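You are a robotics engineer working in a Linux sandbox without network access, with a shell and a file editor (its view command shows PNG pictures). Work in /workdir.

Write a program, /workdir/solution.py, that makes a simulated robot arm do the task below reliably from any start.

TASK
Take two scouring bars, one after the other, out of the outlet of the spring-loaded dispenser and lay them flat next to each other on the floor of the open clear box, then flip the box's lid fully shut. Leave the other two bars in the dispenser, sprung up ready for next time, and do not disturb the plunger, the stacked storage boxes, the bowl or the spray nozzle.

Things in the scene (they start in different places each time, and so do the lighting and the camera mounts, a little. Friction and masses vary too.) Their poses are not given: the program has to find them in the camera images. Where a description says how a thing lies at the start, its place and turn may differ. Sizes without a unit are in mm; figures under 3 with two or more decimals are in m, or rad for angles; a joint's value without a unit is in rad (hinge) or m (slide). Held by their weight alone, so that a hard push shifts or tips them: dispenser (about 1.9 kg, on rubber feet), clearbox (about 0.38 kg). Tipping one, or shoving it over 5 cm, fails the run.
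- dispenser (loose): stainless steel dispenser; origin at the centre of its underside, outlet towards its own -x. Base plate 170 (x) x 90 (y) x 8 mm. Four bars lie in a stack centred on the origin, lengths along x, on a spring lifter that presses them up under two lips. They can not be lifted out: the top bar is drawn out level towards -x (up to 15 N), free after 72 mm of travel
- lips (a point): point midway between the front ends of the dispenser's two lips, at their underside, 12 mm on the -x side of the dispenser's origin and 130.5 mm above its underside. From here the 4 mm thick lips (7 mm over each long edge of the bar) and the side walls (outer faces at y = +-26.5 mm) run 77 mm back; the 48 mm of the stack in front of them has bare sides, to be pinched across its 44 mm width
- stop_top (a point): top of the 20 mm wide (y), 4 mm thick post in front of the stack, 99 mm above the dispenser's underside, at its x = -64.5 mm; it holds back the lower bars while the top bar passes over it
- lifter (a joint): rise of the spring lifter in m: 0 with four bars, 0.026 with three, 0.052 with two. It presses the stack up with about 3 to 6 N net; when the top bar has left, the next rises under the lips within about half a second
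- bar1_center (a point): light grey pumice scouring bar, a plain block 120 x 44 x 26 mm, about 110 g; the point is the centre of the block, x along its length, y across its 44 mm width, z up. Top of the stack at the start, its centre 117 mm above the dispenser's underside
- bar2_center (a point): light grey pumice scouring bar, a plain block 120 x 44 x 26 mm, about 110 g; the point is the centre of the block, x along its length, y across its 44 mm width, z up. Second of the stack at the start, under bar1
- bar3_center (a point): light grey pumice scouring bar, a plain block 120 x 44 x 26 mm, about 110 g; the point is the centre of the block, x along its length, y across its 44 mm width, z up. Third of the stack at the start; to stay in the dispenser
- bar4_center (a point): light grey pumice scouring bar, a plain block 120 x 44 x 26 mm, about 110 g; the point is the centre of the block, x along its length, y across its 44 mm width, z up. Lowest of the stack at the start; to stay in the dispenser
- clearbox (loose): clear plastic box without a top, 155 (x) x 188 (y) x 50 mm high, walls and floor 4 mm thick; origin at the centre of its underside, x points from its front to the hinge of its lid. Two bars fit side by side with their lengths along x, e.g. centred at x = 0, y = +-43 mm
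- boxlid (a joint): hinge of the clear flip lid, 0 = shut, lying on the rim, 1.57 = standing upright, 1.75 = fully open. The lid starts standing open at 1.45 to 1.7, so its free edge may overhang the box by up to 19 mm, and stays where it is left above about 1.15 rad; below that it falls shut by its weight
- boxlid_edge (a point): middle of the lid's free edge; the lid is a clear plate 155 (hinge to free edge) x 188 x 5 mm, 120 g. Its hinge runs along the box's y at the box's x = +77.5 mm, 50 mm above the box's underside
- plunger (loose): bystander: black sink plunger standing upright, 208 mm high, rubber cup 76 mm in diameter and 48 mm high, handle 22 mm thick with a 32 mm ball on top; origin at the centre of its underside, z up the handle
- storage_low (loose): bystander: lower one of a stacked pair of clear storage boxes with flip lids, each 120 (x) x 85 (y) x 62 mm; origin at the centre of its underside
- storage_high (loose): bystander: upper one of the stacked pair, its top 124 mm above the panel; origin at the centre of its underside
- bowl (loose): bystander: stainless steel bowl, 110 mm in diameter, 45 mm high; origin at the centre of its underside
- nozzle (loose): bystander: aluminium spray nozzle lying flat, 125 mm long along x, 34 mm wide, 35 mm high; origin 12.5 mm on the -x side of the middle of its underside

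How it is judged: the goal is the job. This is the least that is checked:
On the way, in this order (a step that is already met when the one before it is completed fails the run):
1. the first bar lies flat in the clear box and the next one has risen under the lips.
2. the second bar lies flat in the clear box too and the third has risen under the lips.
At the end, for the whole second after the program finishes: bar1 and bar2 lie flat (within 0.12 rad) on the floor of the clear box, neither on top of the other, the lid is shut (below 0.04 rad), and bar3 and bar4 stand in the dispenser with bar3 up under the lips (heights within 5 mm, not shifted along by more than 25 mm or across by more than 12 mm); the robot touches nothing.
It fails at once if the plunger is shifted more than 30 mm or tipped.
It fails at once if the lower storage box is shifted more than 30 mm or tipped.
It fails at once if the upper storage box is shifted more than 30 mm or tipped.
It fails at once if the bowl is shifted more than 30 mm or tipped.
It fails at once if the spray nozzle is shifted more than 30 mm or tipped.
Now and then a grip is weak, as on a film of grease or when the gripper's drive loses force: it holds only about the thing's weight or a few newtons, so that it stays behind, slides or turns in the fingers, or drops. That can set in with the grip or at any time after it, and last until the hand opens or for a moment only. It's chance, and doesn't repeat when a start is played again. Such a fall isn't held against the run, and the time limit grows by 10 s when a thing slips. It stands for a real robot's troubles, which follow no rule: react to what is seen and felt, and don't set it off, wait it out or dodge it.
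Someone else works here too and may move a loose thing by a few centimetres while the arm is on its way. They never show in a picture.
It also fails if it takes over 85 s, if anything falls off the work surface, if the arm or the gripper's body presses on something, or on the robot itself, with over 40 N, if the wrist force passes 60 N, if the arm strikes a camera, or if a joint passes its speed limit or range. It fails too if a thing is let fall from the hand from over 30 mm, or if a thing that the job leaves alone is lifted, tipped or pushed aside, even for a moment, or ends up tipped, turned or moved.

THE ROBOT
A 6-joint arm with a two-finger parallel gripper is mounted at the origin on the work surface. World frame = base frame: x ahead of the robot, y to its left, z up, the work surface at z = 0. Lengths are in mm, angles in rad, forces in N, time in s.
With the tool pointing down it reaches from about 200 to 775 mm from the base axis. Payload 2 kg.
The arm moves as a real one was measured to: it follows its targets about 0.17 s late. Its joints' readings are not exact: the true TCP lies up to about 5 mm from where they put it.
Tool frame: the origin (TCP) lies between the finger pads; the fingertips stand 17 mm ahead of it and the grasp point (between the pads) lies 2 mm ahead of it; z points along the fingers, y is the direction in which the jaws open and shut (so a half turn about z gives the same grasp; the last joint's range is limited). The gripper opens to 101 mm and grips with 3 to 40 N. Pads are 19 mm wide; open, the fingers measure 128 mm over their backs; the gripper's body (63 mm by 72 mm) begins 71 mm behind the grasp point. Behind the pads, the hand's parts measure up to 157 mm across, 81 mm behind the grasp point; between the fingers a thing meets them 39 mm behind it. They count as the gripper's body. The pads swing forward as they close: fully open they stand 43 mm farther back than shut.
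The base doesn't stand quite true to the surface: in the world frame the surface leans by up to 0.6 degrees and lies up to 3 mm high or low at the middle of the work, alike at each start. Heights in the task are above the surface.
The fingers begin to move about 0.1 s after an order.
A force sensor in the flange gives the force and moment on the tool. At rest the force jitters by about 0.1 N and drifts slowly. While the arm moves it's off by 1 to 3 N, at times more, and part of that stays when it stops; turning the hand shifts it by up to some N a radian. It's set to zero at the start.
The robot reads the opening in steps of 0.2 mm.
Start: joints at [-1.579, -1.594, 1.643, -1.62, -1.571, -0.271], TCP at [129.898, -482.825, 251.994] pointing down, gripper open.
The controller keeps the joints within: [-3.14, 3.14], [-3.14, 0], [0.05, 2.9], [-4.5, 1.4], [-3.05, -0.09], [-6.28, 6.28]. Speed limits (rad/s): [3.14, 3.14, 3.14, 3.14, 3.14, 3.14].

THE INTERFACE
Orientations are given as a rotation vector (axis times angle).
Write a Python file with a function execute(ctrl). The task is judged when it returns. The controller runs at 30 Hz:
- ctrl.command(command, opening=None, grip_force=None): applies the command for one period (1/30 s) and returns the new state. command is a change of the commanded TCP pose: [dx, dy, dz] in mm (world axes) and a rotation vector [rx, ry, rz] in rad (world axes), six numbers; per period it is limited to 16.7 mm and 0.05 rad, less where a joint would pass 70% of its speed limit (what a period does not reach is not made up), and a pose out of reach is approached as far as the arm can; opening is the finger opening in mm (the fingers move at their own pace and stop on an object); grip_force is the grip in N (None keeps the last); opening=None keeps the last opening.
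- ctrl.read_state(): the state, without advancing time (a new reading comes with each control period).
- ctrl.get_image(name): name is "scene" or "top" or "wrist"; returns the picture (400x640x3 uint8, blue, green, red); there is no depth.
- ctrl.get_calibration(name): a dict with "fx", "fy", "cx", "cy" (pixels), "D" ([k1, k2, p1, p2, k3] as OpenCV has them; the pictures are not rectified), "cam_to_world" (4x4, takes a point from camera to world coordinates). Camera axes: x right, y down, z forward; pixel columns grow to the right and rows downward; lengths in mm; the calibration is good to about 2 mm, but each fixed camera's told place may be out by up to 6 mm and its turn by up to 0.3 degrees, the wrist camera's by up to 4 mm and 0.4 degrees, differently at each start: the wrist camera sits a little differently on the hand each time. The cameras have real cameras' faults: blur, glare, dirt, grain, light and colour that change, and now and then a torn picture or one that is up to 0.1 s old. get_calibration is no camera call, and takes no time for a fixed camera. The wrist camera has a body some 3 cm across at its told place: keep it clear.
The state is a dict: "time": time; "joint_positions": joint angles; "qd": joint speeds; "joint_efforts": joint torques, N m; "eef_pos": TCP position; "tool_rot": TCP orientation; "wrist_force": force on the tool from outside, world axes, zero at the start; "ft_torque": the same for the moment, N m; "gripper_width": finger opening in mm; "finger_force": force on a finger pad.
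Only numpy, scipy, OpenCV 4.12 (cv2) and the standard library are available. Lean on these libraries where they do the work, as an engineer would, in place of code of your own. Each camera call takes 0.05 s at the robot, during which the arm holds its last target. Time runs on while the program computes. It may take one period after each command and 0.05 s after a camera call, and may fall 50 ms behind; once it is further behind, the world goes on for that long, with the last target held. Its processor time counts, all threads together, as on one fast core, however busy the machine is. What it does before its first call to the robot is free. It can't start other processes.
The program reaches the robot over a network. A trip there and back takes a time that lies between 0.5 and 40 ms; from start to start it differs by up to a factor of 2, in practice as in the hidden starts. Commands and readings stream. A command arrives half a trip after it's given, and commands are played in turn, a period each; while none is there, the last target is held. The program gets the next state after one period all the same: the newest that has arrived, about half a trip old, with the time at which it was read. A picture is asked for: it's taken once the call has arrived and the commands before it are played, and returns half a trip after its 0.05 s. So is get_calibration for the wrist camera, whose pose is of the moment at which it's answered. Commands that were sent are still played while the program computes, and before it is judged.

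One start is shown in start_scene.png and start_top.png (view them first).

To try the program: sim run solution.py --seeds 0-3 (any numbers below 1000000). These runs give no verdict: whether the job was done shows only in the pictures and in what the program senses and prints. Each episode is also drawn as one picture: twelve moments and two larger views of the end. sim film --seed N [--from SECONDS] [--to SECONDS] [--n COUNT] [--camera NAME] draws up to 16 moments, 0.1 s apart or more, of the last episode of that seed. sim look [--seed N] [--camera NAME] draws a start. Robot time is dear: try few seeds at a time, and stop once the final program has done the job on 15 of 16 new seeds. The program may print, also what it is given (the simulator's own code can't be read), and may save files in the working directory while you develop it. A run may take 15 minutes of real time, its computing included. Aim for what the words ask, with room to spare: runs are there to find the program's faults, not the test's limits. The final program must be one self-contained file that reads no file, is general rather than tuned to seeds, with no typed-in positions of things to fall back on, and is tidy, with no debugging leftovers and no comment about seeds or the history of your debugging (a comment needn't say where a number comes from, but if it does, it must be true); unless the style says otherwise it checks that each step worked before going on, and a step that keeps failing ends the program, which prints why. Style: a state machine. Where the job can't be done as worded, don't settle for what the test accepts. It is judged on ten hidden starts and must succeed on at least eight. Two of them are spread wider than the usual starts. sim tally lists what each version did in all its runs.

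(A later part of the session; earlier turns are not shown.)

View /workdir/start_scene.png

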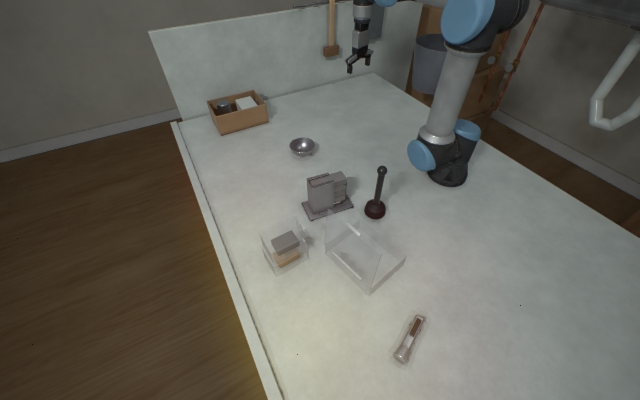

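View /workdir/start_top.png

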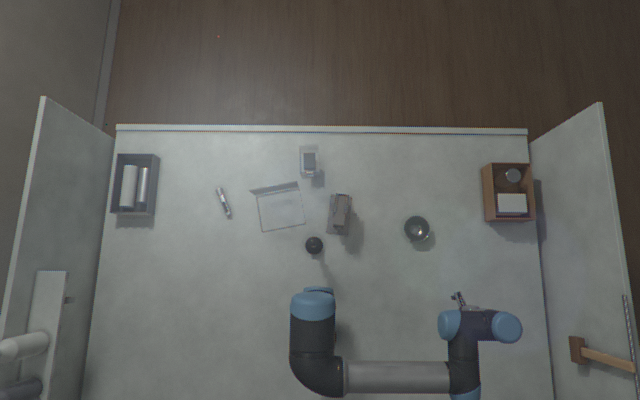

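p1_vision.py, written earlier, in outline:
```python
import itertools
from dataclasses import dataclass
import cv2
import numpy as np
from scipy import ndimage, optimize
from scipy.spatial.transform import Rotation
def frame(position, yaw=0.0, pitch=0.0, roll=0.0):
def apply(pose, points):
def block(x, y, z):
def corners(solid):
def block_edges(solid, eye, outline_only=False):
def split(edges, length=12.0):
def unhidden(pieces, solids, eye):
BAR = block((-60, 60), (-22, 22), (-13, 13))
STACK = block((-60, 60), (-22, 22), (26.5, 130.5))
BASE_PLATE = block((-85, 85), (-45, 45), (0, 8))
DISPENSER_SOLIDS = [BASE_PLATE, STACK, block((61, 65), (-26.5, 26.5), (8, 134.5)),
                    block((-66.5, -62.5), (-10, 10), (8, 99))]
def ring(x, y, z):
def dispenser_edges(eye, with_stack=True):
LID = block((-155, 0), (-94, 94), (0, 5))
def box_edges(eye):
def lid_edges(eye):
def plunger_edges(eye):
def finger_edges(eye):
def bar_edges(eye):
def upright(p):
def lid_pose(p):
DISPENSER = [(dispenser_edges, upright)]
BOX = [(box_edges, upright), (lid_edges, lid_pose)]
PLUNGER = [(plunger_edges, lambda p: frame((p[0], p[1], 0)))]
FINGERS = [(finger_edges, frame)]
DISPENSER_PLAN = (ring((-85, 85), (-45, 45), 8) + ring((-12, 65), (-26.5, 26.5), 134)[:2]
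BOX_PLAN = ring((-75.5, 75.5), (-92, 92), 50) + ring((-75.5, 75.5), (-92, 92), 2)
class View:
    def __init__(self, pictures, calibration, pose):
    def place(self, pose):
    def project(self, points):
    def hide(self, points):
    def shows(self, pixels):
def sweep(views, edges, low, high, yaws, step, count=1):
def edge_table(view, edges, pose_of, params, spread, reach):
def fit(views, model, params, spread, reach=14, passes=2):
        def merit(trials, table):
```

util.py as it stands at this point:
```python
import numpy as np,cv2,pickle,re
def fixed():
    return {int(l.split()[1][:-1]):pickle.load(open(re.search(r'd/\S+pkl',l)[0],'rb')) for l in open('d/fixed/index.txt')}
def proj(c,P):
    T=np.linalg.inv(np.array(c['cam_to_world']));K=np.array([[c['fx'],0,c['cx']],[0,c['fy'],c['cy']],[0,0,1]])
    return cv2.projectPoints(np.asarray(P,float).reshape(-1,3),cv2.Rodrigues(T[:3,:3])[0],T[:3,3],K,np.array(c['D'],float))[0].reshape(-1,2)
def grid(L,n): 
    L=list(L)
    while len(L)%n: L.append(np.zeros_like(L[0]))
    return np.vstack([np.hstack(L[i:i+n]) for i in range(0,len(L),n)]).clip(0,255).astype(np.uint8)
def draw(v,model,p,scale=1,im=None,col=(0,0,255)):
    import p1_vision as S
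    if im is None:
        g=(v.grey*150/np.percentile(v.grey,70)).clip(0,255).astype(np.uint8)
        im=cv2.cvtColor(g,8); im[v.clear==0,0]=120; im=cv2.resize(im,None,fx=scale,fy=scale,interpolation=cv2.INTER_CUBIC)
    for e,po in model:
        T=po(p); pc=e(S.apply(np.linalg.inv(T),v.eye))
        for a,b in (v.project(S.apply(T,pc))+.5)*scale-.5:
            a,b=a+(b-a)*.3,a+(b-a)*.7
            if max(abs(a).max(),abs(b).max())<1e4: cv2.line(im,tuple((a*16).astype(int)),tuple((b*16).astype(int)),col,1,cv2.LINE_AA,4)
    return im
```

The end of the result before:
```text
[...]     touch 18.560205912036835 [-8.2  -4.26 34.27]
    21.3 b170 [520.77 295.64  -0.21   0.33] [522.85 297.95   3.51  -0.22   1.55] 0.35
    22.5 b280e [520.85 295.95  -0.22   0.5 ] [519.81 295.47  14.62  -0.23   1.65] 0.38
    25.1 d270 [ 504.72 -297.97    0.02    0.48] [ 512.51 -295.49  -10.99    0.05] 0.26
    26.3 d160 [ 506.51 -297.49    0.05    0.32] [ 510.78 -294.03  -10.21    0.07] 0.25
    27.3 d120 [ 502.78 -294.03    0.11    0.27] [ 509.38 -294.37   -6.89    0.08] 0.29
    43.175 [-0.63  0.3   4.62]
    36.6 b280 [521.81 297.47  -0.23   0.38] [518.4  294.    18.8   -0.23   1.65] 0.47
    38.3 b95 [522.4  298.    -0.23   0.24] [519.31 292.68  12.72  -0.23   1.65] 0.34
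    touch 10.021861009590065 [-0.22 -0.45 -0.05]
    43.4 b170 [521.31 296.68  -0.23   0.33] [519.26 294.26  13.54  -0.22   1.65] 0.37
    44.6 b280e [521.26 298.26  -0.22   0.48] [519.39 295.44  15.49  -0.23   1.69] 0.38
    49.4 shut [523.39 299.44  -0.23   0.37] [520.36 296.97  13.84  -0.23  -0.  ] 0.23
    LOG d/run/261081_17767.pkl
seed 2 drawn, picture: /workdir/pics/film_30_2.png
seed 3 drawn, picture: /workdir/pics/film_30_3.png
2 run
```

```bash
cd /workdir; cat >> util.py <<'E'
def load(key):
    import glob,os
    f=key if key.endswith('pkl') else max(glob.glob(f'd/run/{key}*'),key=os.path.getmtime)
    return pickle.load(open(f,'rb'))
def mkview(r,S=None):
    if S is None: import p1_vision as S
    v=S.View(r['pics'],r['cal'],r['pose']@r['mount'] if r['name']=='wrist' else np.array(r['cal']['cam_to_world'])); v.clear=r['clear'].copy(); return v
def show(r,scale=1,last=3):
    import p1_vision as S
    v=mkview(r); im=draw(v,[],0,scale)
    for k,(parts,p0,p,sc) in enumerate(r['fits'][-last:]):
        draw(v,[(getattr(S,n),(lambda q,T=T:T)) for n,T in parts if hasattr(S,n)],0,scale,im,[(0,0,255),(0,200,0),(255,80,0),(0,200,255)][k%4])
    cv2.putText(im,f"{r['state']['time']:.1f} {r['tag']} "+' '.join(f'{f[3]:.2f}' for f in r['fits'][-last:]),(10,22),0,.6,(0,255,255),2); return im
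E
cat > sv.py <<'E'
from util import *; import sys
G=load(sys.argv[1]); a,b=float(sys.argv[2]),float(sys.argv[3]); n=int(sys.argv[4]) if len(sys.argv)>4 else 3
cv2.imwrite('v.png',grid([show(r,3/n) for r in G['views'] if a<=r['state']['time']<=b],n))
E
cat > ft.py <<'E'
from util import *; import sys
np.set_printoptions(precision=2,suppress=True,linewidth=170)
G=load(sys.argv[1]); a,b=float(sys.argv[2]),float(sys.argv[3]); k=int(sys.argv[4]) if len(sys.argv)>4 else 3
for c,o,g,s,t in [x for x in G['states'] if a<=x[3]['time']<=b][::k]: print(f"{s['time']:.2f}",t,s['eef_pos'].round(1),s['wrist_force'].round(1),s['ft_torque'],round(s['gripper_width'],1),round(s['finger_force'],1))
E
python3 sv.py 248048 3 25; python3 ft.py 248048 6.5 12; python3 ft.py 248048 17.5 19.5 1;python3 ft.py 248048 28.5 33
```

View /workdir/v.png

```text
6.53 d120 [565.8 238.2 124.2] [-1.8 -0.6 -0.3] [ 0.03 -0.    0.03] 65.9 0.0
6.62 d120 [565.8 238.3 126.5] [-1.9 -0.6  0.3] [ 0.02 -0.    0.03] 65.9 0.0
6.72 d120 [565.8 238.4 127.8] [-1.8  0.1 -0.3] [0.01 0.   0.02] 65.9 0.0
6.83 d120 [565.7 238.5 128.2] [-1.8 -0.4 -0. ] [ 0.03 -0.01  0.02] 65.9 0.0
6.92 d120 [565.7 238.5 128.3] [-1.4  0.1 -0. ] [ 0.02 -0.    0.02] 65.9 0.0
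7.03 d120 [565.7 238.5 128.4] [-1.6  0.1 -0.4] [ 0.02 -0.01  0.03] 65.9 0.0
7.12 close [565.7 238.5 128.4] [-1.6 -0.2 -0.2] [ 0.03 -0.    0.03] 65.9 0.0
7.22 close [565.7 238.5 128.4] [-1.8 -0.2 -0.6] [ 0.03 -0.02  0.02] 63.0 0.0
7.33 close [565.7 238.5 128.4] [-1.6 -0.3 -0.4] [ 0.03 -0.02  0.02] 50.4 0.0
7.42 close [565.8 238.7 128.6] [-2.5  0.7  2. ] [0.37 0.19 0.03] 43.6 11.7
7.53 close [565.8 238.7 128.6] [-2.   0.7  2.5] [0.38 0.15 0.02] 43.6 11.7
7.62 close [565.8 238.7 128.6] [-2.5  0.9  1.9] [0.39 0.17 0.02] 43.6 11.7
7.72 close [565.8 238.7 128.6] [-2.1  0.7  2.3] [0.38 0.16 0.04] 43.6 11.7
7.83 close [565.8 238.7 128.7] [-3.4  0.6  4.6] [0.31 0.49 0.03] 42.5 47.8
7.92 close [565.8 238.7 128.8] [-3.4  0.5  4.6] [0.26 0.51 0.03] 42.5 47.8
8.03 close [565.8 238.7 128.8] [-3.2  0.3  4.9] [0.27 0.51 0.02] 42.5 47.8
8.12 close [565.8 238.7 128.8] [-3.   0.5  4.9] [0.26 0.5  0.02] 42.5 47.7
8.22 close [565.8 238.7 128.8] [-3.4  0.2  4.6] [0.26 0.52 0.02] 42.5 47.7
8.43 draw [565.8 238.7 128.8] [-2.6  0.2  5. ] [0.25 0.38 0.02] 42.5 47.8
8.53 draw [564.8 238.8 128.9] [ 2.4 -1.   1.7] [-0.08 -1.12  0.05] 42.5 47.4
8.62 draw [561.  239.6 128.8] [ 1.9 -1.6  1.9] [-0.16 -1.07  0.04] 42.5 47.4
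8.72 draw [556.  240.7 128.8] [ 2.5 -1.3  0.9] [-0.16 -1.08  0.04] 42.5 47.4
8.82 draw [550.4 242.  128.8] [ 2.2 -1.6  1.4] [-0.17 -1.11  0.03] 42.5 47.4
8.93 draw [544.8 243.3 128.8] [ 1.9 -1.2  0.9] [-0.17 -1.11  0.02] 42.5 47.4
9.03 draw [539.1 244.6 128.8] [ 1.5 -1.6  0.9] [-0.17 -1.14  0.03] 42.5 47.3
9.12 draw [533.4 245.9 128.7] [ 2.4 -1.8  0.7] [-0.17 -1.15  0.03] 42.5 47.3
9.22 draw [527.7 247.2 128.7] [ 2.7 -1.5 -0.4] [-0.17 -1.17  0.03] 42.5 47.3
9.32 draw [522.  248.6 128.7] [ 2.6 -1.4  0.5] [-0.16 -1.2   0.02] 42.5 47.3
9.43 draw [516.2 249.9 128.7] [ 2.2 -1.1  0.7] [-0.18 -1.22  0.03] 42.5 47.3
9.53 draw [510.5 251.2 128.7] [ 1.9 -1.9 -0.1] [-0.17 -1.23  0.02] 42.5 47.2
9.62 draw [504.8 252.5 128.7] [ 1.9 -1.5  0.6] [-0.16 -1.23  0.03] 42.5 47.2
9.72 draw [499.1 253.8 128.7] [ 2.5 -1.7 -0.3] [-0.19 -1.26  0.02] 42.5 47.2
9.82 draw [493.4 255.2 128.7] [ 0.2 -1.3  3.9] [-0.32 -0.87 -0.01] 42.5 47.7
9.93 draw [488.6 256.4 129.1] [ 0.  -1.2  4.3] [-0.24 -1.07  0.02] 42.5 47.7
10.03 draw [486.  257.  129.2] [ 0.4 -0.3  5. ] [-0.24 -1.15  0.03] 42.5 47.7
10.12 draw [485.  257.2 129.1] [ 0.8 -1.1  4.9] [-0.24 -1.19  0.02] 42.5 47.7
10.22 draw [484.7 257.3 129.1] [ 1.  -0.9  4.4] [-0.23 -1.19  0.03] 42.5 47.7
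10.32 draw [484.6 257.3 129.1] [ 0.9 -1.   4.4] [-0.24 -1.21  0.02] 42.5 47.7
10.43 draw [484.6 257.3 129.1] [ 0.7 -0.8  4.6] [-0.24 -1.2   0.02] 42.5 47.7
10.53 draw [484.6 257.3 129.1] [ 0.8 -0.9  4.1] [-0.24 -1.2   0.02] 42.5 47.7
10.84 lift [484.6 257.3 129.1] [ 0.8 -1.   4.4] [-0.23 -1.23  0.04] 42.5 47.7
10.94 lift [483.8 257.4 130.4] [ 0.7 -1.   2.9] [-0.18 -1.1   0.02] 42.5 47.7
11.04 lift [480.5 258.  137.9] [-0.1 -0.4  1.6] [-0.14 -0.71  0.02] 42.5 47.6
11.14 lift [475.4 259.3 151.3] [-1.2 -0.3  0.1] [-0.05 -0.42  0.03] 42.5 47.4
11.24 lift [471.1 260.3 167.6] [-2.4 -0.5 -1.3] [0.06 0.1  0.01] 42.5 47.1
11.34 lift [469.7 260.7 185.6] [-2.4 -0.2 -2.1] [0.05 0.08 0.02] 42.5 47.1
11.44 lift [469.4 260.8 204.2] [-1.8 -0.7 -1.6] [0.03 0.04 0.04] 42.5 47.1
11.54 lift [469.6 260.8 223.1] [-1.8 -0.8 -1.2] [0.03 0.03 0.03] 42.5 47.1
11.64 lift [469.8 260.7 242. ] [-2. -0. -2.] [0.03 0.03 0.02] 42.5 47.1
11.74 lift [470.1 260.7 260.9] [-1.9  0.3 -0.7] [0.05 0.03 0.03] 42.5 47.1
11.84 lift [470.4 260.6 276.5] [-1.5 -0.6 -0.5] [0.04 0.02 0.03] 42.5 47.1
11.94 lift [470.4 260.5 284.1] [-1.7 -0.6 -0.6] [0.04 0.02 0.02] 42.5 47.1
17.52 b95 [ 472.6 -239.    41.7] [-2.  -0.3 -1.3] [0.03 0.02 0.03] 42.5 47.1
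17.56 b95 [ 472.6 -239.    41.6] [-1.8 -0.2 -0.6] [0.04 0.02 0.02] 42.5 47.1
17.59 b95 [ 472.6 -239.    41.5] [-1.5 -0.3 -1.1] [0.04 0.02 0.02] 42.5 47.1
17.62 b95 [ 472.6 -239.    41.4] [-1.8 -0.4 -0.9] [0.02 0.01 0.02] 42.5 47.1
17.66 b95 [ 472.6 -239.    41.4] [-1.9 -0.3 -1.1] [0.04 0.01 0.03] 42.5 47.1
17.69 b95 [ 472.6 -239.    41.3] [-1.9 -0.4 -0.9] [0.02 0.02 0.03] 42.5 47.1
17.73 b95 [ 472.6 -239.    41.3] [-2.1 -0.2 -0.8] [0.04 0.01 0.04] 42.5 47.1
17.76 b95 [ 472.6 -239.    41.3] [-1.3 -0.  -0.7] [0.04 0.   0.02] 42.5 47.1
17.79 b95 [ 472.6 -239.    41.3] [-1.9 -0.4 -0.7] [0.03 0.02 0.02] 42.5 47.1
17.82 down [ 472.6 -239.    41.3] [-1.8  0.1 -1.1] [0.03 0.01 0.03] 42.5 47.1
17.86 down [ 472.6 -239.    41.3] [-1.9 -0.3 -0.9] [0.04 0.01 0.03] 42.5 47.1
17.89 down [ 472.6 -239.    41.3] [-1.9  0.1 -1.1] [0.04 0.   0.02] 42.5 47.1
17.93 down [ 472.6 -239.1   41.2] [-2.1 -0.3 -0.8] [0.03 0.02 0.02] 42.5 47.1
17.96 down [ 472.7 -239.1   41.1] [-2.  -0.4 -1. ] [0.03 0.01 0.02] 42.5 47.1
17.99 down [ 472.7 -239.1   40.8] [-2.1 -0.3 -0.5] [0.03 0.02 0.02] 42.5 47.1
18.02 down [ 472.7 -239.1   40.5] [-1.8 -0.4 -0.6] [0.03 0.01 0.02] 42.5 47.1
18.06 down [ 472.7 -239.1   40. ] [-2.  -0.1 -0.7] [0.04 0.01 0.03] 42.5 47.1
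18.09 down [ 472.7 -239.1   39.5] [-1.5 -0.3 -0.7] [0.04 0.02 0.03] 42.5 47.1
18.12 down [ 472.7 -239.1   39. ] [-1.9 -0.1 -0.5] [0.06 0.02 0.03] 42.5 47.1
18.16 down [ 472.7 -239.1   38.4] [-1.3 -0.3 -0.5] [0.03 0.02 0.03] 42.5 47.1
18.19 down [ 472.7 -239.1   37.7] [-1.3 -0.4 -0.5] [0.05 0.01 0.04] 42.5 47.1
18.23 down [ 472.6 -239.1   37.1] [-1.6 -0.3 -0.4] [0.03 0.02 0.02] 42.5 47.1
18.26 down [ 472.6 -239.1   36.5] [-1.4  0.1 -0. ] [0.04 0.01 0.02] 42.5 47.1
18.29 down [ 472.6 -239.    35.8] [-1.7 -0.  -0.4] [0.03 0.01 0.03] 42.5 47.1
18.32 down [ 472.6 -239.    35.2] [-1.8  0.  -0.2] [0.03 0.01 0.03] 42.5 47.1
18.36 down [ 472.6 -239.    34.5] [-2.  -0.2 -0.2] [0.03 0.   0.02] 42.5 47.1
18.39 down [ 472.6 -239.    33.9] [-2.   0.1 -0.8] [0.03 0.02 0.03] 42.5 47.1
18.43 down [ 472.6 -239.    33.2] [-2.3 -0.1 -0.4] [0.04 0.01 0.02] 42.5 47.1
18.46 down [ 472.6 -239.1   32.6] [-1.7 -0.1 -0.5] [0.04 0.01 0.03] 42.5 47.1
18.49 down [ 472.6 -239.1   31.9] [-2.1 -0.2 -0.7] [0.04 0.01 0.05] 42.5 47.1
18.52 down [ 472.6 -239.    31.3] [-2.1  0.3 -1.2] [0.04 0.   0.03] 42.5 47.1
18.56 down [ 472.6 -239.    30.6] [-2.  -0.  -0.9] [0.03 0.01 0.03] 42.5 47.1
18.59 down [ 472.6 -239.1   29.9] [-2.  -0.1 -0.8] [0.04 0.01 0.03] 42.5 47.1
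18.62 down [ 472.6 -239.    29.3] [-1.7 -0.4 -0.7] [0.04 0.   0.03] 42.5 47.1
18.66 down [ 472.6 -239.    28.6] [-1.9 -0.1 -0.6] [0.04 0.02 0.02] 42.5 47.1
18.69 down [ 472.6 -239.    28. ] [-1.7 -0.5 -0.4] [0.04 0.01 0.03] 42.5 47.1
18.73 down [ 472.6 -239.    27.3] [-1.6 -0.  -0.5] [0.04 0.02 0.02] 42.5 47.1
18.76 down [ 472.6 -239.    26.7] [-2.3  0.1 -0.6] [0.03 0.01 0.03] 42.5 47.1
18.79 down [ 472.6 -239.    26. ] [-1.9  0.1 -0.3] [0.04 0.02 0.02] 42.5 47.1
18.82 down [ 472.7 -239.1   25.3] [-2.2  0.2  0.5] [0.04 0.06 0.01] 42.5 47.3
18.86 down [ 472.7 -239.1   24.8] [-7.4  5.5 19.1] [ 1.34  1.69 -0.02] 42.5 49.3
18.89 down [ 473.  -239.4   24.7] [-7.   4.9 23.9] [ 1.16  1.63 -0.1 ] 42.5 49.6
18.93 down [ 473.3 -239.6   24.6] [-8.6  6.  31.9] [ 1.62  2.16 -0.12] 42.5 50.6
18.96 down [ 473.5 -239.8   24.5] [-9.5  7.1 37.2] [ 1.91  2.47 -0.16] 42.5 51.1
18.99 down [ 473.7 -239.9   24.5] [-10.    7.5  40.2] [ 2.08  2.66 -0.16] 42.5 51.4
19.02 down [ 473.8 -240.    24.4] [-10.9   7.3  42.1] [ 2.2   2.79 -0.16] 42.5 51.6
19.06 down [ 473.9 -240.1   24.4] [-11.2   7.7  43.5] [ 2.26  2.85 -0.17] 42.5 51.7
19.09 down [ 474.  -240.2   24.4] [-11.2   7.4  44.2] [ 2.31  2.91 -0.19] 42.5 51.8
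19.12 down [ 474.  -240.2   24.4] [-11.2   7.7  44.9] [ 2.33  2.95 -0.19] 42.5 51.9
19.16 down [ 474.  -240.2   24.4] [-11.5   7.9  44.9] [ 2.36  2.96 -0.19] 42.5 51.9
19.19 down [ 474.  -240.2   24.4] [-11.3   7.8  45.3] [ 2.36  2.98 -0.19] 42.5 51.9
19.33 down [ 474.1 -240.2   24.4] [-11.4   7.8  45.6] [ 2.41  2.99 -0.19] 42.5 52.0
19.37 down [ 474.1 -240.2   24.4] [-11.4   7.5  45.7] [ 2.41  2.99 -0.2 ] 42.5 52.0
19.40 down [ 474.1 -240.2   24.4] [-11.3   7.8  46. ] [ 2.4   3.   -0.19] 42.5 52.0
19.43 down [ 473.7 -239.9   23.6] [-2.6  0.5 -0.5] [0.06 0.07 0.02] 45.7 0.0
19.47 down [ 473.1 -239.4   22.6] [-1.6  0.2  0.1] [0.05 0.02 0.01] 49.8 0.0
19.50 down [ 472.8 -239.2   22.1] [-1.7 -0.  -0. ] [0.04 0.01 0.02] 54.0 0.0
28.52 close [566.2 238.5 123.4] [-3.5  0.2  5. ] [0.36 0.44 0.05] 42.9 47.8
28.62 close [566.2 238.5 123.4] [-3.2  0.6  4.6] [0.36 0.43 0.04] 42.9 47.8
28.73 close [566.2 238.5 123.4] [-3.4  0.5  5.1] [0.36 0.42 0.03] 42.9 47.8
28.93 draw [566.2 238.5 123.4] [-3.4  0.4  4.7] [0.35 0.42 0.05] 42.9 47.8
29.03 draw [566.  238.6 123.4] [-1.4  0.2  3.8] [ 0.33 -0.28  0.05] 42.9 47.8
29.13 draw [564.1 238.8 123.4] [ 1.4 -1.3  2.8] [-0.08 -0.94  0.02] 42.9 47.7
29.23 draw [559.7 239.9 123.4] [ 1.2 -1.4  2.9] [-0.1  -0.92  0.03] 42.9 47.6
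29.33 draw [554.4 241.2 123.4] [ 1.4 -0.9  1.8] [-0.1  -0.93  0.04] 42.9 47.6
29.43 draw [548.8 242.6 123.4] [ 1.3 -1.   1.8] [-0.1  -0.94  0.03] 42.9 47.6
29.53 draw [543.1 244.  123.4] [ 1.7 -1.   1.5] [-0.11 -0.95  0.03] 42.9 47.5
29.63 draw [537.4 245.4 123.4] [ 1.3 -1.6  1.2] [-0.09 -0.97  0.02] 42.9 47.5
29.73 draw [531.7 246.8 123.4] [ 1.3 -0.9  1.4] [-0.1  -0.98  0.03] 42.9 47.5
29.83 draw [525.9 248.3 123.4] [ 1.2 -1.5  0.9] [-0.11 -1.01  0.03] 42.9 47.5
29.93 draw [520.2 249.7 123.3] [ 0.9 -1.7  0.2] [-0.1  -1.01  0.02] 42.9 47.5
30.03 draw [514.4 251.1 123.3] [ 1.3 -1.5  0.8] [-0.1  -1.    0.03] 42.9 47.5
30.13 draw [508.7 252.5 123.3] [ 1.6 -1.3  0.8] [-0.1  -0.98  0.02] 42.9 47.5
30.23 draw [502.9 254.  123.3] [ 0.9 -0.8  0.9] [-0.09 -0.95  0.03] 42.9 47.5
30.33 draw [497.2 255.4 123.3] [ 1.1 -1.4  1.3] [-0.13 -1.02  0.04] 42.9 47.5
30.43 draw [491.7 256.9 123.6] [ 0.2 -0.8  4.1] [-0.18 -0.93  0.02] 42.9 47.9
30.53 draw [486.  258.3 123.6] [ 0.2 -0.5  3.9] [-0.21 -1.05  0.02] 42.9 47.9
30.63 draw [480.2 259.7 123.7] [-0.4 -1.   4.3] [-0.21 -1.07  0.01] 42.9 47.9
30.73 draw [474.5 261.1 123.7] [ 0.6 -0.8  4.6] [-0.23 -1.09  0.01] 42.9 47.9
30.83 draw [468.8 262.6 123.6] [-0.1 -1.   4.1] [-0.22 -1.03  0.02] 42.9 47.9
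30.93 draw [463.  264.  123.6] [ 0.  -1.2  4.3] [-0.21 -0.99  0.01] 42.9 47.8
31.03 draw [457.2 265.4 123.6] [-0.  -0.8  3.7] [-0.21 -0.95  0.03] 42.9 47.8
31.13 draw [451.5 266.8 123.6] [-0.  -1.1  3.6] [-0.2  -0.93  0.02] 42.9 47.8
31.23 draw [446.  268.2 123.5] [-0.2 -0.9  3.4] [-0.23 -0.69  0.01] 42.9 47.8
31.33 draw [441.9 269.1 123.1] [-1.3 -0.7 -1. ] [0.05 0.09 0.02] 42.9 47.3
31.43 draw [440.5 269.4 123. ] [-1.5 -0.2 -0.8] [0.05 0.06 0.01] 42.9 47.3
31.53 draw [440.  269.5 123. ] [-1.5 -0.4 -0.7] [0.04 0.03 0.01] 42.9 47.3
31.63 draw [439.9 269.5 122.9] [-1.5  0.1 -1.3] [0.03 0.03 0.01] 42.9 47.3
31.73 draw [439.8 269.5 122.9] [-1.6 -0.  -0.9] [0.04 0.04 0.02] 42.9 47.3
31.83 draw [439.8 269.5 122.9] [-1.4 -0.4 -1. ] [0.04 0.04 0.01] 42.9 47.3
32.14 lift [439.8 269.5 122.9] [-1.2 -0.2 -0.8] [0.04 0.03 0.02] 42.9 47.3
32.24 lift [439.7 269.5 124.5] [-1.8 -0.4 -2.1] [0.04 0.04 0.02] 42.9 47.3
32.34 lift [439.6 269.5 133.5] [-1.4  0.4 -1.5] [0.03 0.03 0.02] 42.9 47.3
32.44 lift [440.4 269.5 149.2] [-2.5  0.5 -1.8] [0.05 0.06 0.03] 42.9 47.3
32.54 lift [442.8 269.  167.4] [-2.8  0.2 -1.2] [0.05 0.06 0.03] 42.9 47.3
32.64 lift [446.8 268.1 186.2] [-2.3  0.3 -2. ] [0.03 0.04 0.03] 42.9 47.3
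32.74 lift [451.4 266.9 205.1] [-2.5 -0.5 -1.2] [0.04 0.03 0.02] 42.9 47.3
32.84 lift [456.2 265.7 224. ] [-3.2  1.  -1.2] [0.03 0.03 0.03] 42.9 47.3
32.94 lift [461.1 264.5 243. ] [-2.3 -0.8 -1.7] [0.04 0.02 0.03] 42.9 47.3
```

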